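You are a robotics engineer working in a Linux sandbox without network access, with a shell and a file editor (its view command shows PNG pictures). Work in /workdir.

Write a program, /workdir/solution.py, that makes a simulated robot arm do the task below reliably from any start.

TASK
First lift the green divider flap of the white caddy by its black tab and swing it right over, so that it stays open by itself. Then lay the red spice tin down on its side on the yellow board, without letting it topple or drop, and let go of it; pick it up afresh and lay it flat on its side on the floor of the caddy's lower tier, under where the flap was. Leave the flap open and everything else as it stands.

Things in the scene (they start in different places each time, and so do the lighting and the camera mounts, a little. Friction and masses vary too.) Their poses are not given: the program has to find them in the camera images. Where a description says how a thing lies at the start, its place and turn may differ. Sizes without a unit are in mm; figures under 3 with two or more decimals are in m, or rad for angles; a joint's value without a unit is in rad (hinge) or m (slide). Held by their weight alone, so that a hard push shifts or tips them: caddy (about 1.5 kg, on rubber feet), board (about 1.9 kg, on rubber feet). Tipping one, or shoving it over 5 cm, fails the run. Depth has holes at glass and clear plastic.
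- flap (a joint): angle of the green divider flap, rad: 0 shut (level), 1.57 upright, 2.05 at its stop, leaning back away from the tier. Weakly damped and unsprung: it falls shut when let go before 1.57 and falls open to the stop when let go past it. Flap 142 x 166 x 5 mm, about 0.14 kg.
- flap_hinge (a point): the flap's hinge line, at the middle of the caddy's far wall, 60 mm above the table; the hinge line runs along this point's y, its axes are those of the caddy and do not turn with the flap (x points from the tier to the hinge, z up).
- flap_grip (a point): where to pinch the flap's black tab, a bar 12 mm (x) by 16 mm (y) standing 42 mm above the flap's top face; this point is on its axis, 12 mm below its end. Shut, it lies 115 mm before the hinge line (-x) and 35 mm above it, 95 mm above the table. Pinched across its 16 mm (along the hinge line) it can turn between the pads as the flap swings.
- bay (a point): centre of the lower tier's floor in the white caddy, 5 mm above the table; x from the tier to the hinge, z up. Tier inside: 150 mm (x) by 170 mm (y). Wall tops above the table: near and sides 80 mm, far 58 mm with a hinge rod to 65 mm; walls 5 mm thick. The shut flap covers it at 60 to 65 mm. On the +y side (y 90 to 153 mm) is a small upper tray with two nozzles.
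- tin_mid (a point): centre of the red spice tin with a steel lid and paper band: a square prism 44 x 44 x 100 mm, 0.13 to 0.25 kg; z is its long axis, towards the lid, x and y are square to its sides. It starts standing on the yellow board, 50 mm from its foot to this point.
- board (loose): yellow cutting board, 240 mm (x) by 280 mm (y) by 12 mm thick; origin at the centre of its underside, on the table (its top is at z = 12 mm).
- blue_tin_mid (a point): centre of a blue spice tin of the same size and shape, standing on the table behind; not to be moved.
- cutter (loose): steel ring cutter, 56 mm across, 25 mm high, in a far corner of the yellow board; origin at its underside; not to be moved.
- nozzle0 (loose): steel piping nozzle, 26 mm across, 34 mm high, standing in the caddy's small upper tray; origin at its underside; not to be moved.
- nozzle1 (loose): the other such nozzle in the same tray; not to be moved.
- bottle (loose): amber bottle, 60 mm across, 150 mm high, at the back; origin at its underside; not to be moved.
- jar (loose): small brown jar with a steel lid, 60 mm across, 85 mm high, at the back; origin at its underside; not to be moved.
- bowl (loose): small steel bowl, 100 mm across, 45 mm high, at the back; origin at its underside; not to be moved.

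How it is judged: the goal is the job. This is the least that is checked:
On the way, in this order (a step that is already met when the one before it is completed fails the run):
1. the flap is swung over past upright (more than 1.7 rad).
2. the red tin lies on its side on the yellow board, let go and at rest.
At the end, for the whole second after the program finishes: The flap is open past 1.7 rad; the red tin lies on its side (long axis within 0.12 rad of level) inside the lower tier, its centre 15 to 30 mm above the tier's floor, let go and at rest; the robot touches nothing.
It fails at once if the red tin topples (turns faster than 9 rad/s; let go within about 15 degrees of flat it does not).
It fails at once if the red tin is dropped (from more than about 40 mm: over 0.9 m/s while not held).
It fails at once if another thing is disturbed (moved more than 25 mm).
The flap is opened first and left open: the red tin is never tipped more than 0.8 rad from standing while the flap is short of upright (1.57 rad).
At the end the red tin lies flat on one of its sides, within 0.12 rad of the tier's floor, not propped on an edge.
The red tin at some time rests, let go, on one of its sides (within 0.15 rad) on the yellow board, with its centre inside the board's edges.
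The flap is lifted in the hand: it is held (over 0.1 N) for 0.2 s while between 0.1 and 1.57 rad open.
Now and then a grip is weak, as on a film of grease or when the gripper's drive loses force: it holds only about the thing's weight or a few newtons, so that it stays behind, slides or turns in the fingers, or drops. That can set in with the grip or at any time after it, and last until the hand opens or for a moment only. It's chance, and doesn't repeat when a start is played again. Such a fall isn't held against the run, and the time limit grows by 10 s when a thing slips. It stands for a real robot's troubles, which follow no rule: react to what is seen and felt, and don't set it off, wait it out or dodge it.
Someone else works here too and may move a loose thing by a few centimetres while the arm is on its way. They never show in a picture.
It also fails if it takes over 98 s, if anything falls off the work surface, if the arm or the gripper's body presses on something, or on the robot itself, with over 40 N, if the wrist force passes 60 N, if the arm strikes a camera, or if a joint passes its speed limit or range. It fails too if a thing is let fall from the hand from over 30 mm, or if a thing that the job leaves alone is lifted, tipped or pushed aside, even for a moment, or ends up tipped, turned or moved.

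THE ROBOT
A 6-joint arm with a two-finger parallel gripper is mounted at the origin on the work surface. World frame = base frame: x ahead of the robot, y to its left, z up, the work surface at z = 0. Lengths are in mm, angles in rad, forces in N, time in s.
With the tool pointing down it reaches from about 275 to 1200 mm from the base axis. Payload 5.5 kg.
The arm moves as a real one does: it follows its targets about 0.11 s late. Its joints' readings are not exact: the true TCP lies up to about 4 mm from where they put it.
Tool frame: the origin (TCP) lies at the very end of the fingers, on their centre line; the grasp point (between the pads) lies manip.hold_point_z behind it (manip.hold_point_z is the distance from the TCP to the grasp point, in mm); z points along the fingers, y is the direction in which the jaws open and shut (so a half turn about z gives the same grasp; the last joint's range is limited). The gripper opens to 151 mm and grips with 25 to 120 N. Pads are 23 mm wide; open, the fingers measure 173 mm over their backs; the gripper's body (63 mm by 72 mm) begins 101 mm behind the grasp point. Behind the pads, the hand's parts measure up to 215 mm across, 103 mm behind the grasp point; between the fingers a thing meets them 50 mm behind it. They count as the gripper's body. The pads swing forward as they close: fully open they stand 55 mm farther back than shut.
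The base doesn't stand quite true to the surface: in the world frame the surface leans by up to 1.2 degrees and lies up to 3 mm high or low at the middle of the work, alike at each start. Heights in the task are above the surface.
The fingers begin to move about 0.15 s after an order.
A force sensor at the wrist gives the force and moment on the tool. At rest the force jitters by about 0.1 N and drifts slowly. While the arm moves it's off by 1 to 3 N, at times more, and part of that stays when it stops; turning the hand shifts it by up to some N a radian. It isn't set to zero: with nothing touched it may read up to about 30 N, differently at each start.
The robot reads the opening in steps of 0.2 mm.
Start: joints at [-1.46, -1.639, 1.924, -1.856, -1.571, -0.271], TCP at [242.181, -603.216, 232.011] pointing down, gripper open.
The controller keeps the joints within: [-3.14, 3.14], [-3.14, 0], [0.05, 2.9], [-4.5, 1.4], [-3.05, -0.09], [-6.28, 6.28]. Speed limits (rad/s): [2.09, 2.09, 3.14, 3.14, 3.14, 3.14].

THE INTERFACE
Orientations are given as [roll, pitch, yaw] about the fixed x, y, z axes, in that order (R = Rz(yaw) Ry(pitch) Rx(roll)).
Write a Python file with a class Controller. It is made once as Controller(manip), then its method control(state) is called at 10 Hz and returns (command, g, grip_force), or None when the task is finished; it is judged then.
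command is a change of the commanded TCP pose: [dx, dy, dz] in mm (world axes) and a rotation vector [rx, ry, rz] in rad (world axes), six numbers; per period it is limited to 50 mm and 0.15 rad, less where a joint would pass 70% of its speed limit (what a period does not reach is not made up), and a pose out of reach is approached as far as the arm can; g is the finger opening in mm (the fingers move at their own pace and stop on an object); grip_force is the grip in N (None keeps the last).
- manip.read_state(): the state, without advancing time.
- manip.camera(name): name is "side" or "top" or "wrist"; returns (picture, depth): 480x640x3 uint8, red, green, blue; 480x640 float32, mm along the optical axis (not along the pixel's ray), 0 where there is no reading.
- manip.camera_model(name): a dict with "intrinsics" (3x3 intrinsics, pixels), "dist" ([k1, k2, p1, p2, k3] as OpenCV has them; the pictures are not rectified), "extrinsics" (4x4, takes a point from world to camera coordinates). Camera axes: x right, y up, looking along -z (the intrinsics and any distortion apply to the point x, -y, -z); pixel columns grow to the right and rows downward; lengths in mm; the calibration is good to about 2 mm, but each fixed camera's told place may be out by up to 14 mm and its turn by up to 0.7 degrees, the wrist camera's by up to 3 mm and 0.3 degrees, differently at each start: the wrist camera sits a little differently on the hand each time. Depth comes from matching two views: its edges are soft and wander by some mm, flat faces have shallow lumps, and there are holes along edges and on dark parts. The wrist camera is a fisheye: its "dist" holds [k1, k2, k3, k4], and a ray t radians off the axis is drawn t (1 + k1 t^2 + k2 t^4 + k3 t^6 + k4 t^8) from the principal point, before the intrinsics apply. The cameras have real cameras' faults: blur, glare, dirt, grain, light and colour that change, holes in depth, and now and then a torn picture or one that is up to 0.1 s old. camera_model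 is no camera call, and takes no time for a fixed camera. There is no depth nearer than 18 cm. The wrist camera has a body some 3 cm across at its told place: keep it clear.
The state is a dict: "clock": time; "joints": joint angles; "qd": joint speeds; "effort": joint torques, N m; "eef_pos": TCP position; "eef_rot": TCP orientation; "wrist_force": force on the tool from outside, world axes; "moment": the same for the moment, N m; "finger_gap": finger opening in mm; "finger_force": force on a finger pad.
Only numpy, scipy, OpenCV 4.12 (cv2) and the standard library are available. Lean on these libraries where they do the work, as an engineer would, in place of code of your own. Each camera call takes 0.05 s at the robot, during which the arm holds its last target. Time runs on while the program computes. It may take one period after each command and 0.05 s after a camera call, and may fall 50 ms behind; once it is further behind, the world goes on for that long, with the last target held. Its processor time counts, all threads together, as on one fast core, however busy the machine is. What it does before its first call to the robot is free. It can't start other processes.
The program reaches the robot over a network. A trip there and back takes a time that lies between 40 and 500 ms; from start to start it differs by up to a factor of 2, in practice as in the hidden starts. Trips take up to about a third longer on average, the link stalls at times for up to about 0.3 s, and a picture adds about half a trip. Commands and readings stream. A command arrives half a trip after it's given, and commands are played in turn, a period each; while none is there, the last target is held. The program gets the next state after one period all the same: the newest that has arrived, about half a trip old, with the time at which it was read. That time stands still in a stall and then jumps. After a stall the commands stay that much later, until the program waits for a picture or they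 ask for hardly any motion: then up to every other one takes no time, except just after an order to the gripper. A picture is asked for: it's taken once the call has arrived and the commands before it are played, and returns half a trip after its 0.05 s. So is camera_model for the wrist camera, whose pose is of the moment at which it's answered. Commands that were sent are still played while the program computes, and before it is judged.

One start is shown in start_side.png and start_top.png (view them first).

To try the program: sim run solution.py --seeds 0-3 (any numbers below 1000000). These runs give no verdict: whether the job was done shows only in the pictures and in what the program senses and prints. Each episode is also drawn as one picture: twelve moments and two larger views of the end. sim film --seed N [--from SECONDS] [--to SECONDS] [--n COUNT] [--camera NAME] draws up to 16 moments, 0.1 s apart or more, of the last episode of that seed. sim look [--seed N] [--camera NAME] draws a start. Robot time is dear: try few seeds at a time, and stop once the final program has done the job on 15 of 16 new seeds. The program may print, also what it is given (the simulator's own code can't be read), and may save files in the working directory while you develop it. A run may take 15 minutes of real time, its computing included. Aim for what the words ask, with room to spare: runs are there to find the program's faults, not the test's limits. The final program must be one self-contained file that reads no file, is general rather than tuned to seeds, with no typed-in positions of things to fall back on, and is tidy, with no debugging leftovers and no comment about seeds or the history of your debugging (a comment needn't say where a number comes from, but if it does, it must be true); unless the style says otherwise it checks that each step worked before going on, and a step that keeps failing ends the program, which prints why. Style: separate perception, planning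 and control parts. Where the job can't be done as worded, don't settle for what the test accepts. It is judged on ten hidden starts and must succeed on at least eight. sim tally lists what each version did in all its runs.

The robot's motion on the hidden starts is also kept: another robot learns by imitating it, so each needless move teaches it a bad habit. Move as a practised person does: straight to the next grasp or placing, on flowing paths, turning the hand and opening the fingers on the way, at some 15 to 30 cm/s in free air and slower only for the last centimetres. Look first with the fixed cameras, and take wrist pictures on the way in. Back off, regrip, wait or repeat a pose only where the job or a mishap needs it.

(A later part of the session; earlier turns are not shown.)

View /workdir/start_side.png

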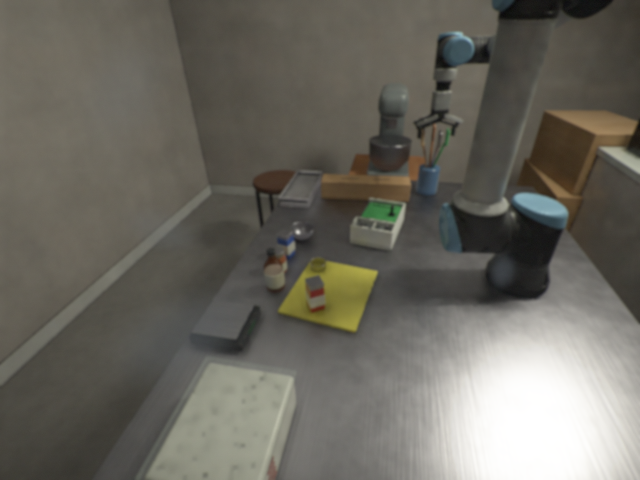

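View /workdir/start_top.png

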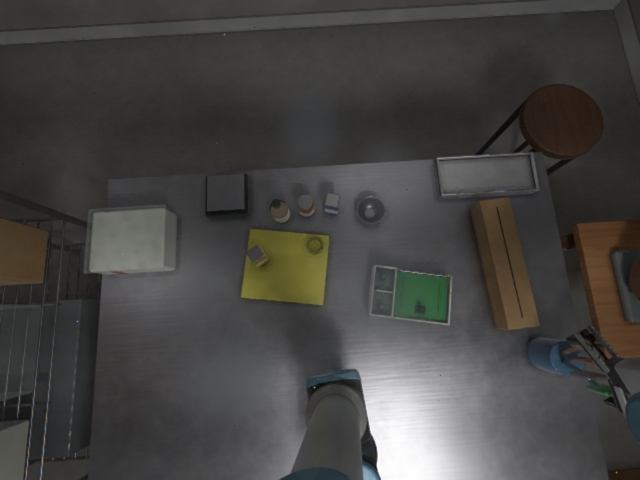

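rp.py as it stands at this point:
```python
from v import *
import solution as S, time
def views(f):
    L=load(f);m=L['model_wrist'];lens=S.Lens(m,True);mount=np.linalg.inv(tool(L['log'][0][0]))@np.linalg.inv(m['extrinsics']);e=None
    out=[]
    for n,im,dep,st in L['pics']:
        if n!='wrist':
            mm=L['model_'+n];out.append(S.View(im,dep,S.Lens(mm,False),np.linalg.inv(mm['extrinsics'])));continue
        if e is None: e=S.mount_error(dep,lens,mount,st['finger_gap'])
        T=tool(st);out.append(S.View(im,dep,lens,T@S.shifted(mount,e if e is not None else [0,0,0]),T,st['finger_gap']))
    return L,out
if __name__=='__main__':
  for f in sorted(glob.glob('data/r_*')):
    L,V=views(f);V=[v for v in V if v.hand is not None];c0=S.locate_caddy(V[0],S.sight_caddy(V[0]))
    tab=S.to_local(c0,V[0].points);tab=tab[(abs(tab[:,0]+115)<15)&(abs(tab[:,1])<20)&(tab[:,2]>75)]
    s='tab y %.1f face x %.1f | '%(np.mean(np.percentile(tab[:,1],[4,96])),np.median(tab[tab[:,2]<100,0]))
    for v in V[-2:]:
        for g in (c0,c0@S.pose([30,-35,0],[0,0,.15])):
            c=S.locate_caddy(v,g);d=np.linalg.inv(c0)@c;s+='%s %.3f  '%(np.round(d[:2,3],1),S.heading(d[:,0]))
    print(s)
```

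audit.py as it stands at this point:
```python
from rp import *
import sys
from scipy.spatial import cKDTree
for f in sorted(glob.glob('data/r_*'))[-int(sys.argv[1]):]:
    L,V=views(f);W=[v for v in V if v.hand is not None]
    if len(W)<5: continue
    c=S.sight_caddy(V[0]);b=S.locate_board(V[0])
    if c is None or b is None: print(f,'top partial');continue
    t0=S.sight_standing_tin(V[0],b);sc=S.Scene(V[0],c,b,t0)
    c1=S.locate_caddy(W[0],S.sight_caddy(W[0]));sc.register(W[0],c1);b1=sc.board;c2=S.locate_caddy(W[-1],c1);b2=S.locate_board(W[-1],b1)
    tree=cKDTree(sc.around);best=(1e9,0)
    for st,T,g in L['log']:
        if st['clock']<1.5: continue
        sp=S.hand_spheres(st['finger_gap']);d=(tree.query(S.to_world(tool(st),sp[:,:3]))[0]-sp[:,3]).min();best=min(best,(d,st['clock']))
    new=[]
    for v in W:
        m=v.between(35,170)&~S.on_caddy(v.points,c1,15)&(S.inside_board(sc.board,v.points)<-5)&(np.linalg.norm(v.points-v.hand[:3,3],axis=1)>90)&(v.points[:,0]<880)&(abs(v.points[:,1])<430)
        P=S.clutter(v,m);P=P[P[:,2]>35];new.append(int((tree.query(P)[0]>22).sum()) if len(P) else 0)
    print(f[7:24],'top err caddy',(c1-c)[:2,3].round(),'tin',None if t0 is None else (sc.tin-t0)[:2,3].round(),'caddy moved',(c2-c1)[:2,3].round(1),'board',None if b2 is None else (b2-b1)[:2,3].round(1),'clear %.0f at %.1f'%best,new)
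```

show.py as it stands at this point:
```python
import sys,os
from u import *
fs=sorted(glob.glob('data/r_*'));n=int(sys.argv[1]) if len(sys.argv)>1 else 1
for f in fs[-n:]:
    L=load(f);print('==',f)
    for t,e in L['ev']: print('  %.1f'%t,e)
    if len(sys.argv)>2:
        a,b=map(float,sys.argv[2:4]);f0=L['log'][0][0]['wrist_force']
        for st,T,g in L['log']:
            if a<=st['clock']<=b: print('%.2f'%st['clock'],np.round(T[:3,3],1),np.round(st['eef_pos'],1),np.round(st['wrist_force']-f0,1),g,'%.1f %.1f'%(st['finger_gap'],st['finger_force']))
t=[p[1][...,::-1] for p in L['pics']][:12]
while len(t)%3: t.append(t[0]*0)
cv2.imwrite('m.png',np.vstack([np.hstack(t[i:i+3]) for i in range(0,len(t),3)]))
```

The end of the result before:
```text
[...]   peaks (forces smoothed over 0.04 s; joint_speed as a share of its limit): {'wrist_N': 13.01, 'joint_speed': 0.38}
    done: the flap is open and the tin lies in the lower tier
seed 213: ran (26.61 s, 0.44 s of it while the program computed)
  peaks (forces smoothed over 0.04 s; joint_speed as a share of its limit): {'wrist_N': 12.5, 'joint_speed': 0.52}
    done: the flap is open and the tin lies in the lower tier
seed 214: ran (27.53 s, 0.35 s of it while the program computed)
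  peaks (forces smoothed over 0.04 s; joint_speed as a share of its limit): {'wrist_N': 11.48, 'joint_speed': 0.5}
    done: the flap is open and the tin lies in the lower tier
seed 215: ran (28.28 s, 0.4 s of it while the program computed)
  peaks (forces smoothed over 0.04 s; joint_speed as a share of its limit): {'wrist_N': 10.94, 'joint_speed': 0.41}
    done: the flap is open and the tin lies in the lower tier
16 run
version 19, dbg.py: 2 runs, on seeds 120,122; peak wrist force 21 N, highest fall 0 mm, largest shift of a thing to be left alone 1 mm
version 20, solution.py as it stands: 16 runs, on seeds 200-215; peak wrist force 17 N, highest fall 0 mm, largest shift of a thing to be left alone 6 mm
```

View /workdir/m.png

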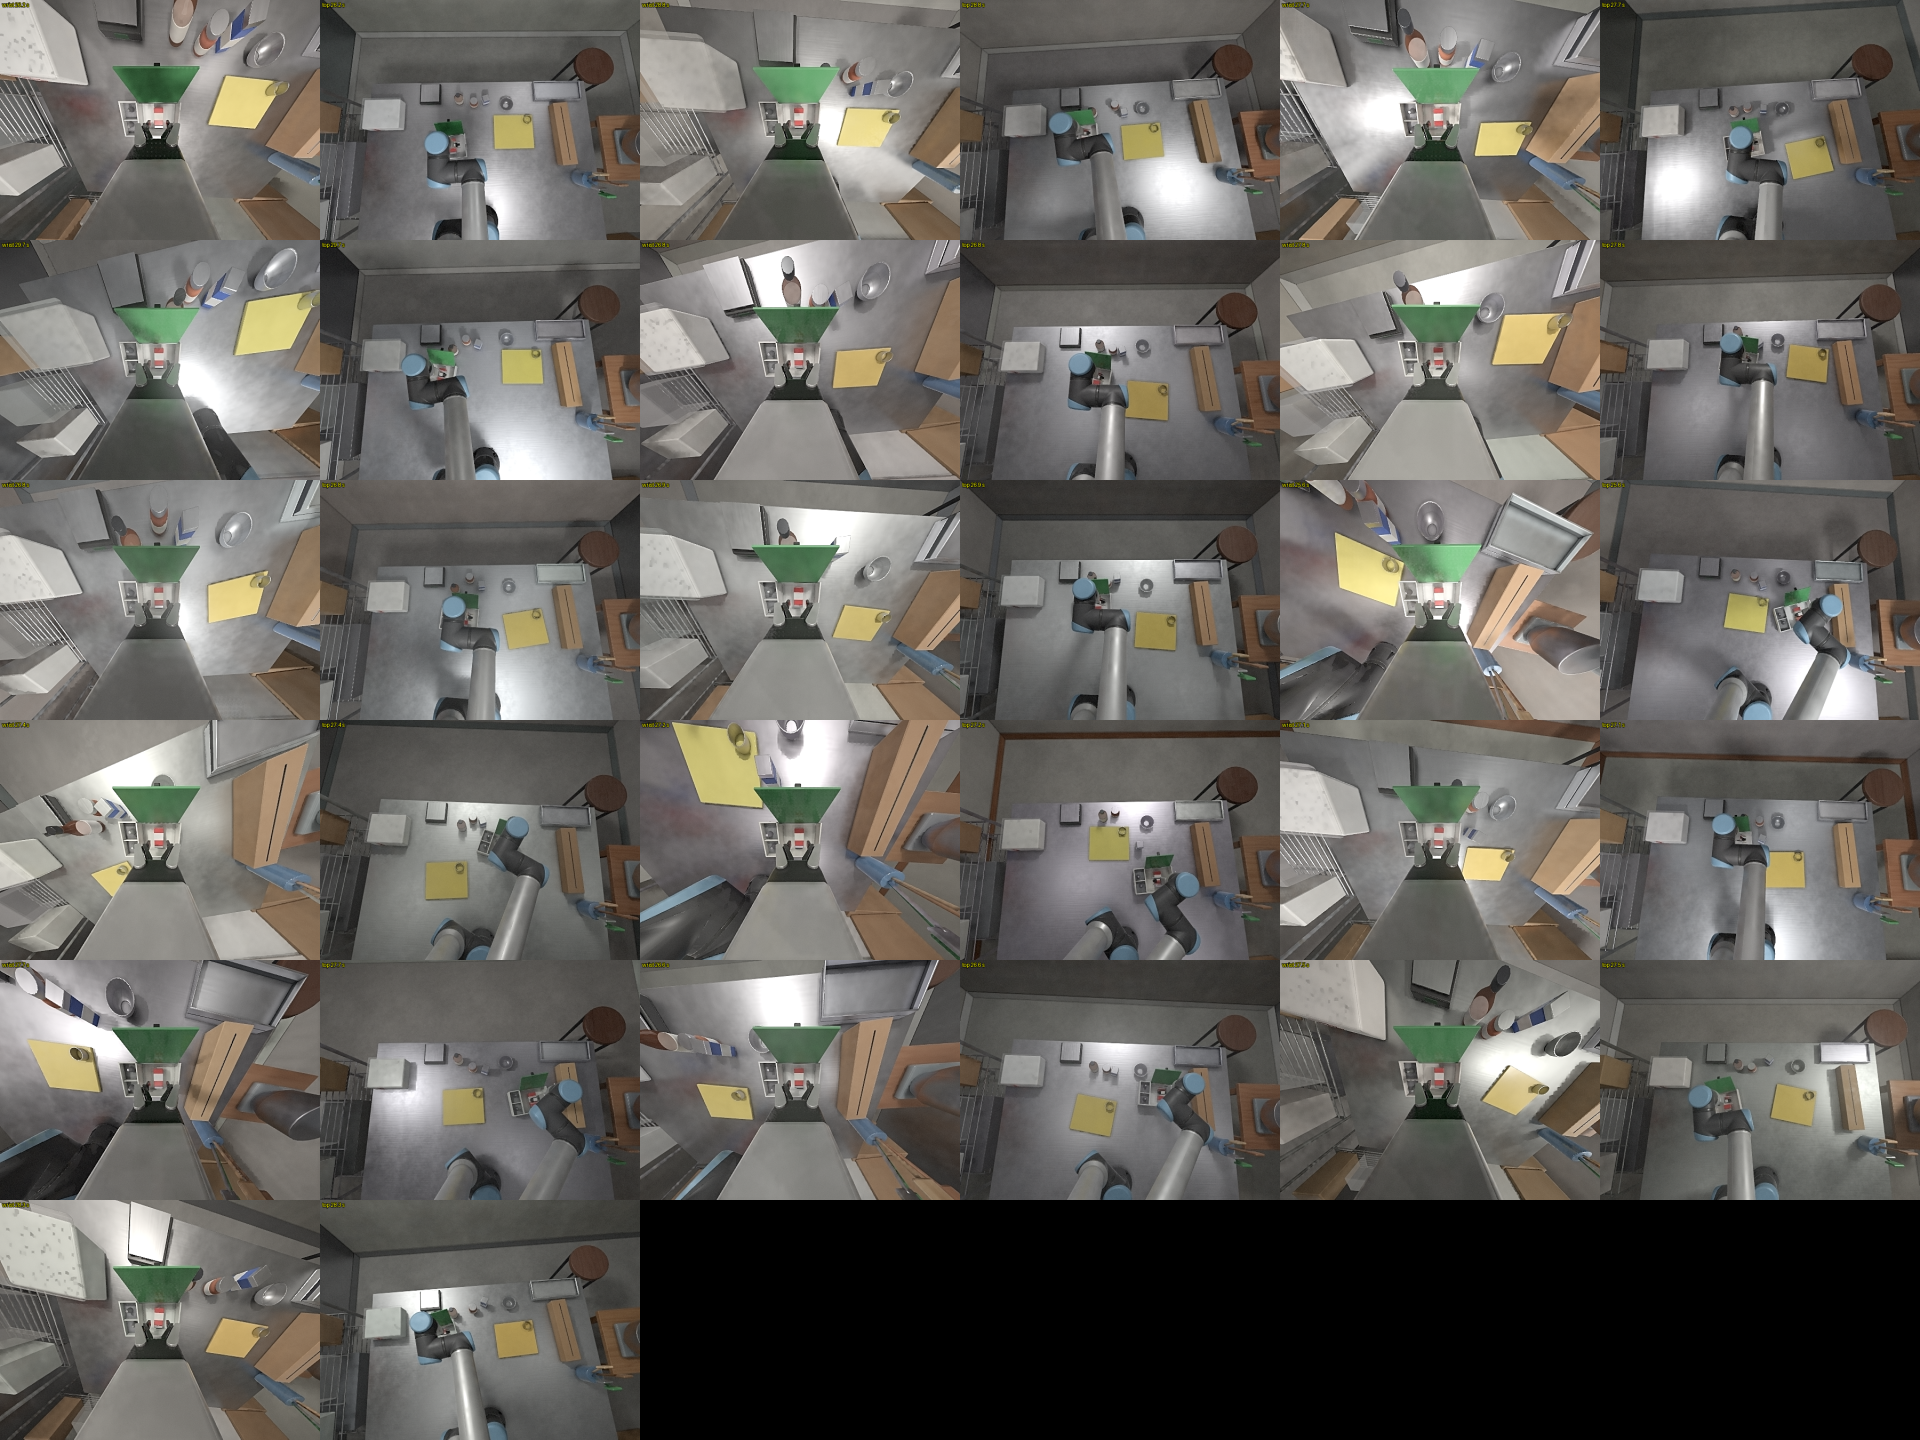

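```bash
cd /workdir; sim film --seed 205 --from 0 --to 11 --n 2 --camera top; python3 -c "
import cv2,glob;print([cv2.imread(f).shape for f in glob.glob('pics/part_*_205.png')])"; sim film --seed 205 --from 0 --to 0 --n 1 --camera top;python3 -c "
import cv2,glob;print([cv2.imread(f).shape for f in glob.glob('pics/part_*_205.png')])"
```

```text
picture: /workdir/pics/part_4_205.png
[(450, 1200, 3)]
picture: /workdir/pics/part_5_205.png
[(450, 1200, 3), (450, 1200, 3)]
```

```bash
cd /workdir; for s in $(seq 200 215); do sim film --seed $s --from 0 --to 12.5 --n 2 --camera top; done > parts.txt; python3 -c "
import cv2,numpy as np
t=[]
for l in open('parts.txt'):
    im=cv2.imread(l.split()[-1]);a,b=im[:,:600][130:310,170:450],im[:,600:][130:310,170:450]
    g=lambda x:cv2.cvtColor(x,cv2.COLOR_BGR2GRAY)
    o=cv2.resize(np.dstack([g(a),g(a),g(b)]),None,fx=1.75,fy=1.75,interpolation=cv2.INTER_CUBIC);cv2.putText(o,l[-8:-5],(5,20),0,.7,(0,255,255),2);t.append(o)
cv2.imwrite('m.png',np.vstack([np.hstack(t[i:i+4]) for i in range(0,16,4)]))"
```

View /workdir/m.png

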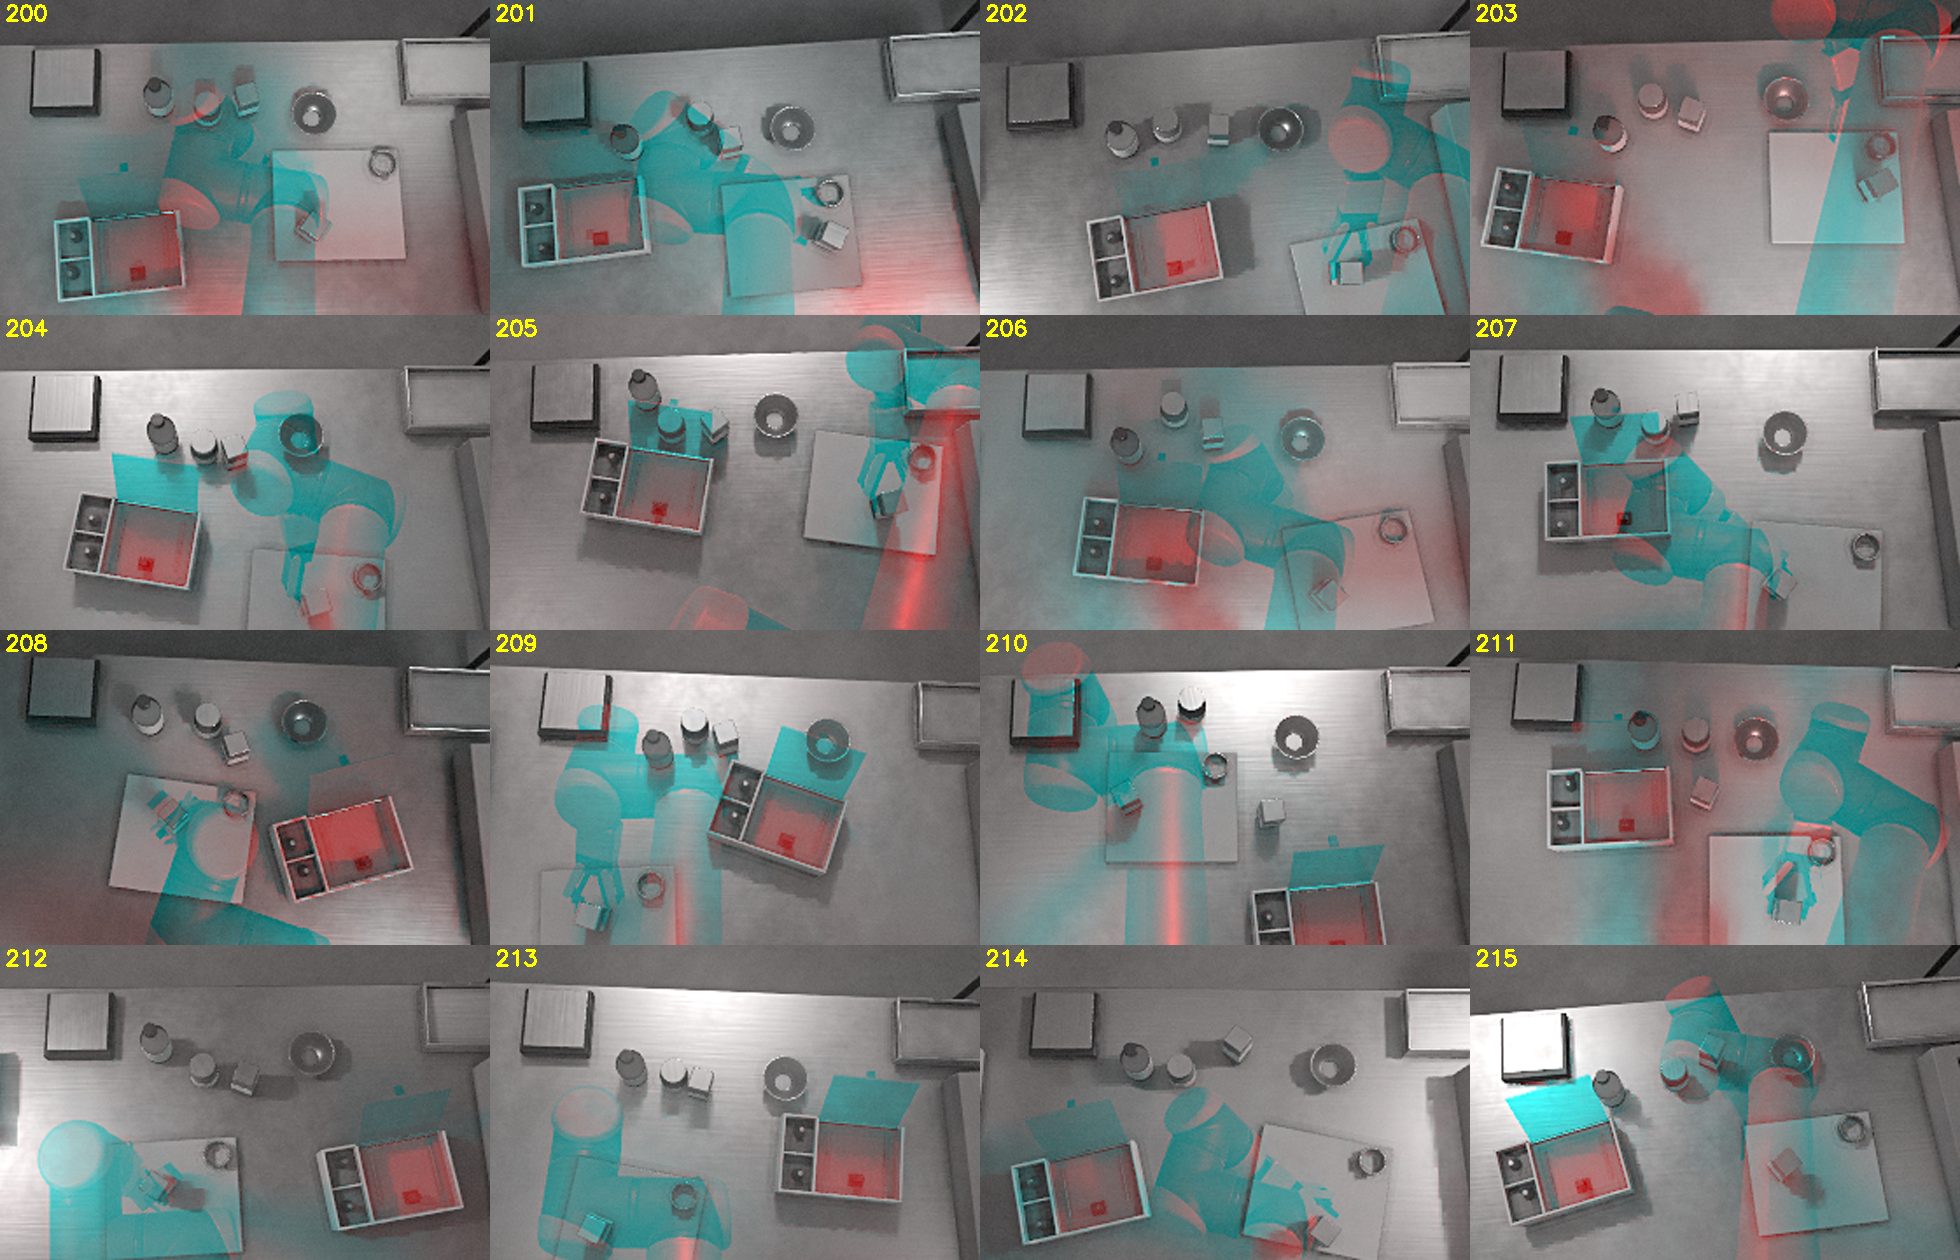

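```bash
cd /workdir; (cat dbg.py; echo "# a") > dA.py; (cat dbg.py; echo "# b") > dB.py; sim run dA.py --seeds 207 | head -2; sim run dB.py --seeds 211 | head -2; sim tally | tail -2; cat > t6.py <<'E'
from rp import *
import sys
for f in sorted(glob.glob('data/r_*'))[-int(sys.argv[1]):]:
    L,V=views(f);W=[v for v in V if v.hand is not None]
    c=S.sight_caddy(V[0]);b=S.locate_board(V[0])
    if c is None or b is None: continue
    sc=S.Scene(V[0],c,b,S.sight_standing_tin(V[0],b));sc.register(W[0],S.locate_caddy(W[0],S.sight_caddy(W[0])))
    for n,P in (('around',sc.around),('nearby',sc.nearby)):
        Q=S.to_local(sc.caddy,P);Q=Q[(Q[:,0]<170)&(Q[:,0]>0)&(abs(Q[:,1])<90)&(Q[:,2]>115)]
        print(f[7:17],n,len(Q),(Q.min(0).round(),Q.max(0).round()) if len(Q) else '')
    for v in (W[0],W[-1]):
        Q=S.to_local(sc.caddy,v.points);Q=Q[(Q[:,0]<170)&(Q[:,0]>20)&(abs(Q[:,1])<90)&(Q[:,2]>30)&~v.coloured('green')]
        if len(Q):print('   view',len(Q),np.percentile(Q,1,0).round(),np.percentile(Q,99,0).round())
E
python3 t6.py 2; python3 audit.py 2; sim film --seed 207 --from 7.4 --to 9.6 --n 12 --camera side
```

```text
seed 207: ran (26.54 s, 0.42 s of it while the program computed)
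  peaks (forces smoothed over 0.04 s; joint_speed as a share of its limit): {'wrist_N': 13.24, 'joint_speed': 0.53}
seed 211: ran (27.28 s, 0.53 s of it while the program computed)
  peaks (forces smoothed over 0.04 s; joint_speed as a share of its limit): {'wrist_N': 18.16, 'joint_speed': 0.52}
version 21, dA.py: 1 runs, on seeds 207; peak wrist force 13 N, highest fall 0 mm, largest shift of a thing to be left alone 0 mm
version 22, dB.py: 1 runs, on seeds 211; peak wrist force 18 N, highest fall 0 mm, largest shift of a thing to be left alone 6 mm
1799222150 around 9 (array([123.,  16., 116.]), array([125.,  36., 150.]))
1799222150 nearby 0 
   view 2157 [ 52. -88.  31.] [106.  46.  87.]
   view 6 [ 22. -88. 102.] [ 43. -81. 121.]
1799222184 around 0 
1799222184 nearby 0 
   view 309 [ 56. -60.  30.] [ 75. -14.  72.]
   view 2 [ 27. -85. 105.] [ 28. -84. 110.]
1799222150_14112. top err caddy [13. -3.] tin [11. -1.] caddy moved [ 0.1 -0.1] board [-1.1  0.2] clear 29 at 8.2 [1, 1, 1, 1, 0, 0]
1799222184_14960. top err caddy [11.  3.] tin [11.  2.] caddy moved [-0.  -0.6] board [-0.1 -0.3] clear 57 at 21.7 [5, 0, 6, 1, 5, 6]
picture: /workdir/pics/part_22_207.png
```

```bash
cd /workdir; python3 show.py 1 6.8 10 | grep -v -e mount -e _board; sim film --seed 211 --from 7.2 --to 9.4 --n 12 --camera wrist; cat > t7.py <<'E'
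from rp import *
f=sorted(glob.glob('data/r_*'))[-1];L,V=views(f);W=[v for v in V if v.hand is not None]
c1=S.locate_caddy(W[0],S.sight_caddy(W[0]));k=S.sight_caddy(V[0]);t=[]
for v,c in ((V[0],k),(W[0],c1),(W[2],c1)):
    Q=S.to_local(c,v.points);Q=Q[(Q[:,2]>25)&(abs(Q[:,1]+50)<90)&(Q[:,0]>10)&(Q[:,0]<170)]
    t.append(np.vstack([scat(Q,0,1,2,(0,170,-140,40),3,(20,160)),scat(Q,0,2,1,(0,170,20,200),3,(-100,20))]))
cv2.imwrite('m2.png',np.hstack(t))
E
python3 t7.py
```

View /workdir/m.png

View /workdir/m2.png

View /workdir/pics/part_23_211.png

```text
== data/r_1799222184_14960.pkl.log
  4.1 locate_caddy [679.45 170.25   1.84] 0.086
  4.1 flap_angle 0.06
  4.1 fit_tin [ 402.23 -162.88   61.68] z[-0.02 -0.02  1.  ] score 0.98
  10.9 locate_caddy [678.81 171.06   1.88] 0.093
  10.9 flap_angle None
  10.9 fit_tin [ 401.91 -163.54   61.41] z[-0.01  0.01  1.  ] score 1.00
  15.2 locate_caddy [678.73 171.56   2.3 ] 0.083
  15.2 flap_angle 2.05
  15.2 fit_tin [ 401.37 -163.58   86.61] z[-0.72 -0.7  -0.01] score 0.99
  15.2 locate_held_tin d[-0.19 -0.    0.38] turn 0.000
  15.2 support_height 12.0
  16.9 touch at 0.2 F [-5.42  2.09 20.86]
  18.5 locate_caddy None
  18.5 flap_angle None
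  18.5 fit_tin [ 400.12 -165.81   32.55] z[0.74 0.67 0.01] score 1.00
  22.3 locate_caddy [678.59 169.67   2.48] 0.077
  22.3 flap_angle 2.07
  22.3 fit_tin [607.47 164.06 126.73] z[1.   0.09 0.01] score 1.00
  22.3 locate_held_tin d[0.64 0.   0.44] turn 0.001
  22.3 support_height 5.4
  24.5 touch at -0.2 F [-3.45  0.03 13.06]
  25.8 locate_caddy [679.4  169.79   2.18] 0.087
  25.8 flap_angle 2.05
  25.8 fit_tin [605.57 166.26  28.96] z[0.99 0.11 0.01] score 1.00
  25.8 done: the flap is open and the tin lies in the lower tier
6.89 [675.6 170.2 170.9] [643.7 167.3 166.1] [-3.3 -1.8  0.2] 0.0 14.6 24.8
6.99 [687.7 171.2 170.3] [655.5 168.3 169. ] [-2.6 -2.4  1.4] 0.0 14.6 24.8
7.09 [699.6 172.3 168.4] [667.5 169.3 170.6] [-2.3 -1.5  2.9] 0.0 14.6 24.9
7.19 [711.2 173.2 165.3] [679.5 170.3 170.9] [-0.1 -0.6  4.5] 0.0 14.6 25.0
7.28 [722.4 174.2 160.9] [687.6 171.  170.3] [-3.5 -2.3  2.5] 0.0 14.6 24.8
7.39 [731.4 175.  156.4] [698.7 171.9 168.7] [-2.4 -2.7  3.5] 0.0 14.6 24.9
7.49 [738.2 175.5 152.2] [710.3 172.9 165.7] [-1.8 -2.8  4.6] 0.0 14.6 25.1
7.59 [743.2 175.9 148.8] [721.3 173.9 161.7] [ 0.9 -2.2  5.5] 0.0 14.6 25.3
7.69 [746.4 176.2 146.5] [730.5 174.6 157.2] [ 1.1 -1.6  6.7] 0.0 14.6 25.4
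7.79 [748.1 176.3 145.3] [737.6 175.2 153.1] [ 1.8 -1.   6.4] 0.0 14.6 25.5
7.89 [748.1 176.3 145.3] [742.8 175.6 149.6] [ 2.3 -1.7  5.7] 46.0 14.6 25.5
7.99 [748.1 176.3 145.3] [746.2 175.9 147.2] [ 2.6 -1.2  5.2] 46.0 14.6 25.5
8.09 [748.1 176.3 145.3] [747.9 176.  145.9] [ 2.4 -1.   5.5] 46.0 14.6 25.5
8.19 [748.6 176.3 146.1] [748.1 176.2 145.4] [ 0.   0.5 -0.5] 46.0 20.8 0.0
8.29 [751.7 176.6 150.7] [748.1 176.3 145.3] [-0.1  0.5 -0.4] 46.0 36.8 0.1
8.39 [758.  176.9 160.7] [748.1 176.4 145.4] [-0.4  1.1 -0.8] 46.0 45.9 0.3
8.49 [764.  174.7 174.8] [748.9 176.4 146.6] [-0.6  0.8 -1.8] 46.0 45.9 0.3
8.59 [763.9 167.1 189.4] [751.9 176.7 151.3] [-0.7  1.  -0.9] 74.0 45.9 0.2
8.69 [755.4 153.4 201.2] [757.4 176.4 160.6] [-0.8  0.9 -1.2] 74.0 45.9 0.0
8.79 [739.9 134.7 209.2] [762.4 174.  173.7] [-0.   2.   0.5] 74.0 45.9 0.0
8.89 [722.  114.3 213.7] [762.3 166.6 187.6] [0.9 2.1 0.1] 74.0 52.3 0.0
8.99 [703.8  93.4 215.7] [754.7 153.5 199.4] [2.  2.1 0.9] 74.0 68.4 0.0
9.09 [685.4  72.4 215.9] [740.8 135.6 207.9] [ 1.6  1.9 -0.7] 74.0 74.1 0.0
9.19 [667.   51.3 215.9] [723.7 115.5 213. ] [1.4 1.2 0.9] 74.0 74.1 0.0
9.29 [648.5  30.2 215.9] [705.5  94.8 215.3] [ 1.4  0.2 -0.2] 74.0 74.1 0.0
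9.39 [630.1   9.2 215.9] [687.1  73.8 216. ] [-0.1  0.8  0.2] 74.0 74.1 0.0
9.49 [611.7 -11.9 215.9] [668.7  52.7 216. ] [0.5 0.5 0.3] 74.0 74.1 0.0
9.59 [593.3 -33.  215.9] [650.2  31.6 216.1] [0.2 0.9 0. ] 74.0 74.1 0.0
9.69 [574.8 -54.1 215.9] [631.8  10.6 216. ] [1.7 1.5 0.4] 74.0 74.1 0.0
9.79 [556.4 -75.1 215.9] [613.4 -10.6 216. ] [ 2.1  0.8 -0.8] 74.0 74.1 0.0
9.89 [538.5 -95.6 214.2] [594.9 -31.6 216. ] [ 0.7  0.4 -0.4] 74.0 74.1 0.0
9.99 [ 522.1 -114.3  207.5] [576.5 -52.7 216. ] [-0.3  0.3  0. ] 74.0 74.1 0.0
picture: /workdir/pics/part_23_211.png
```

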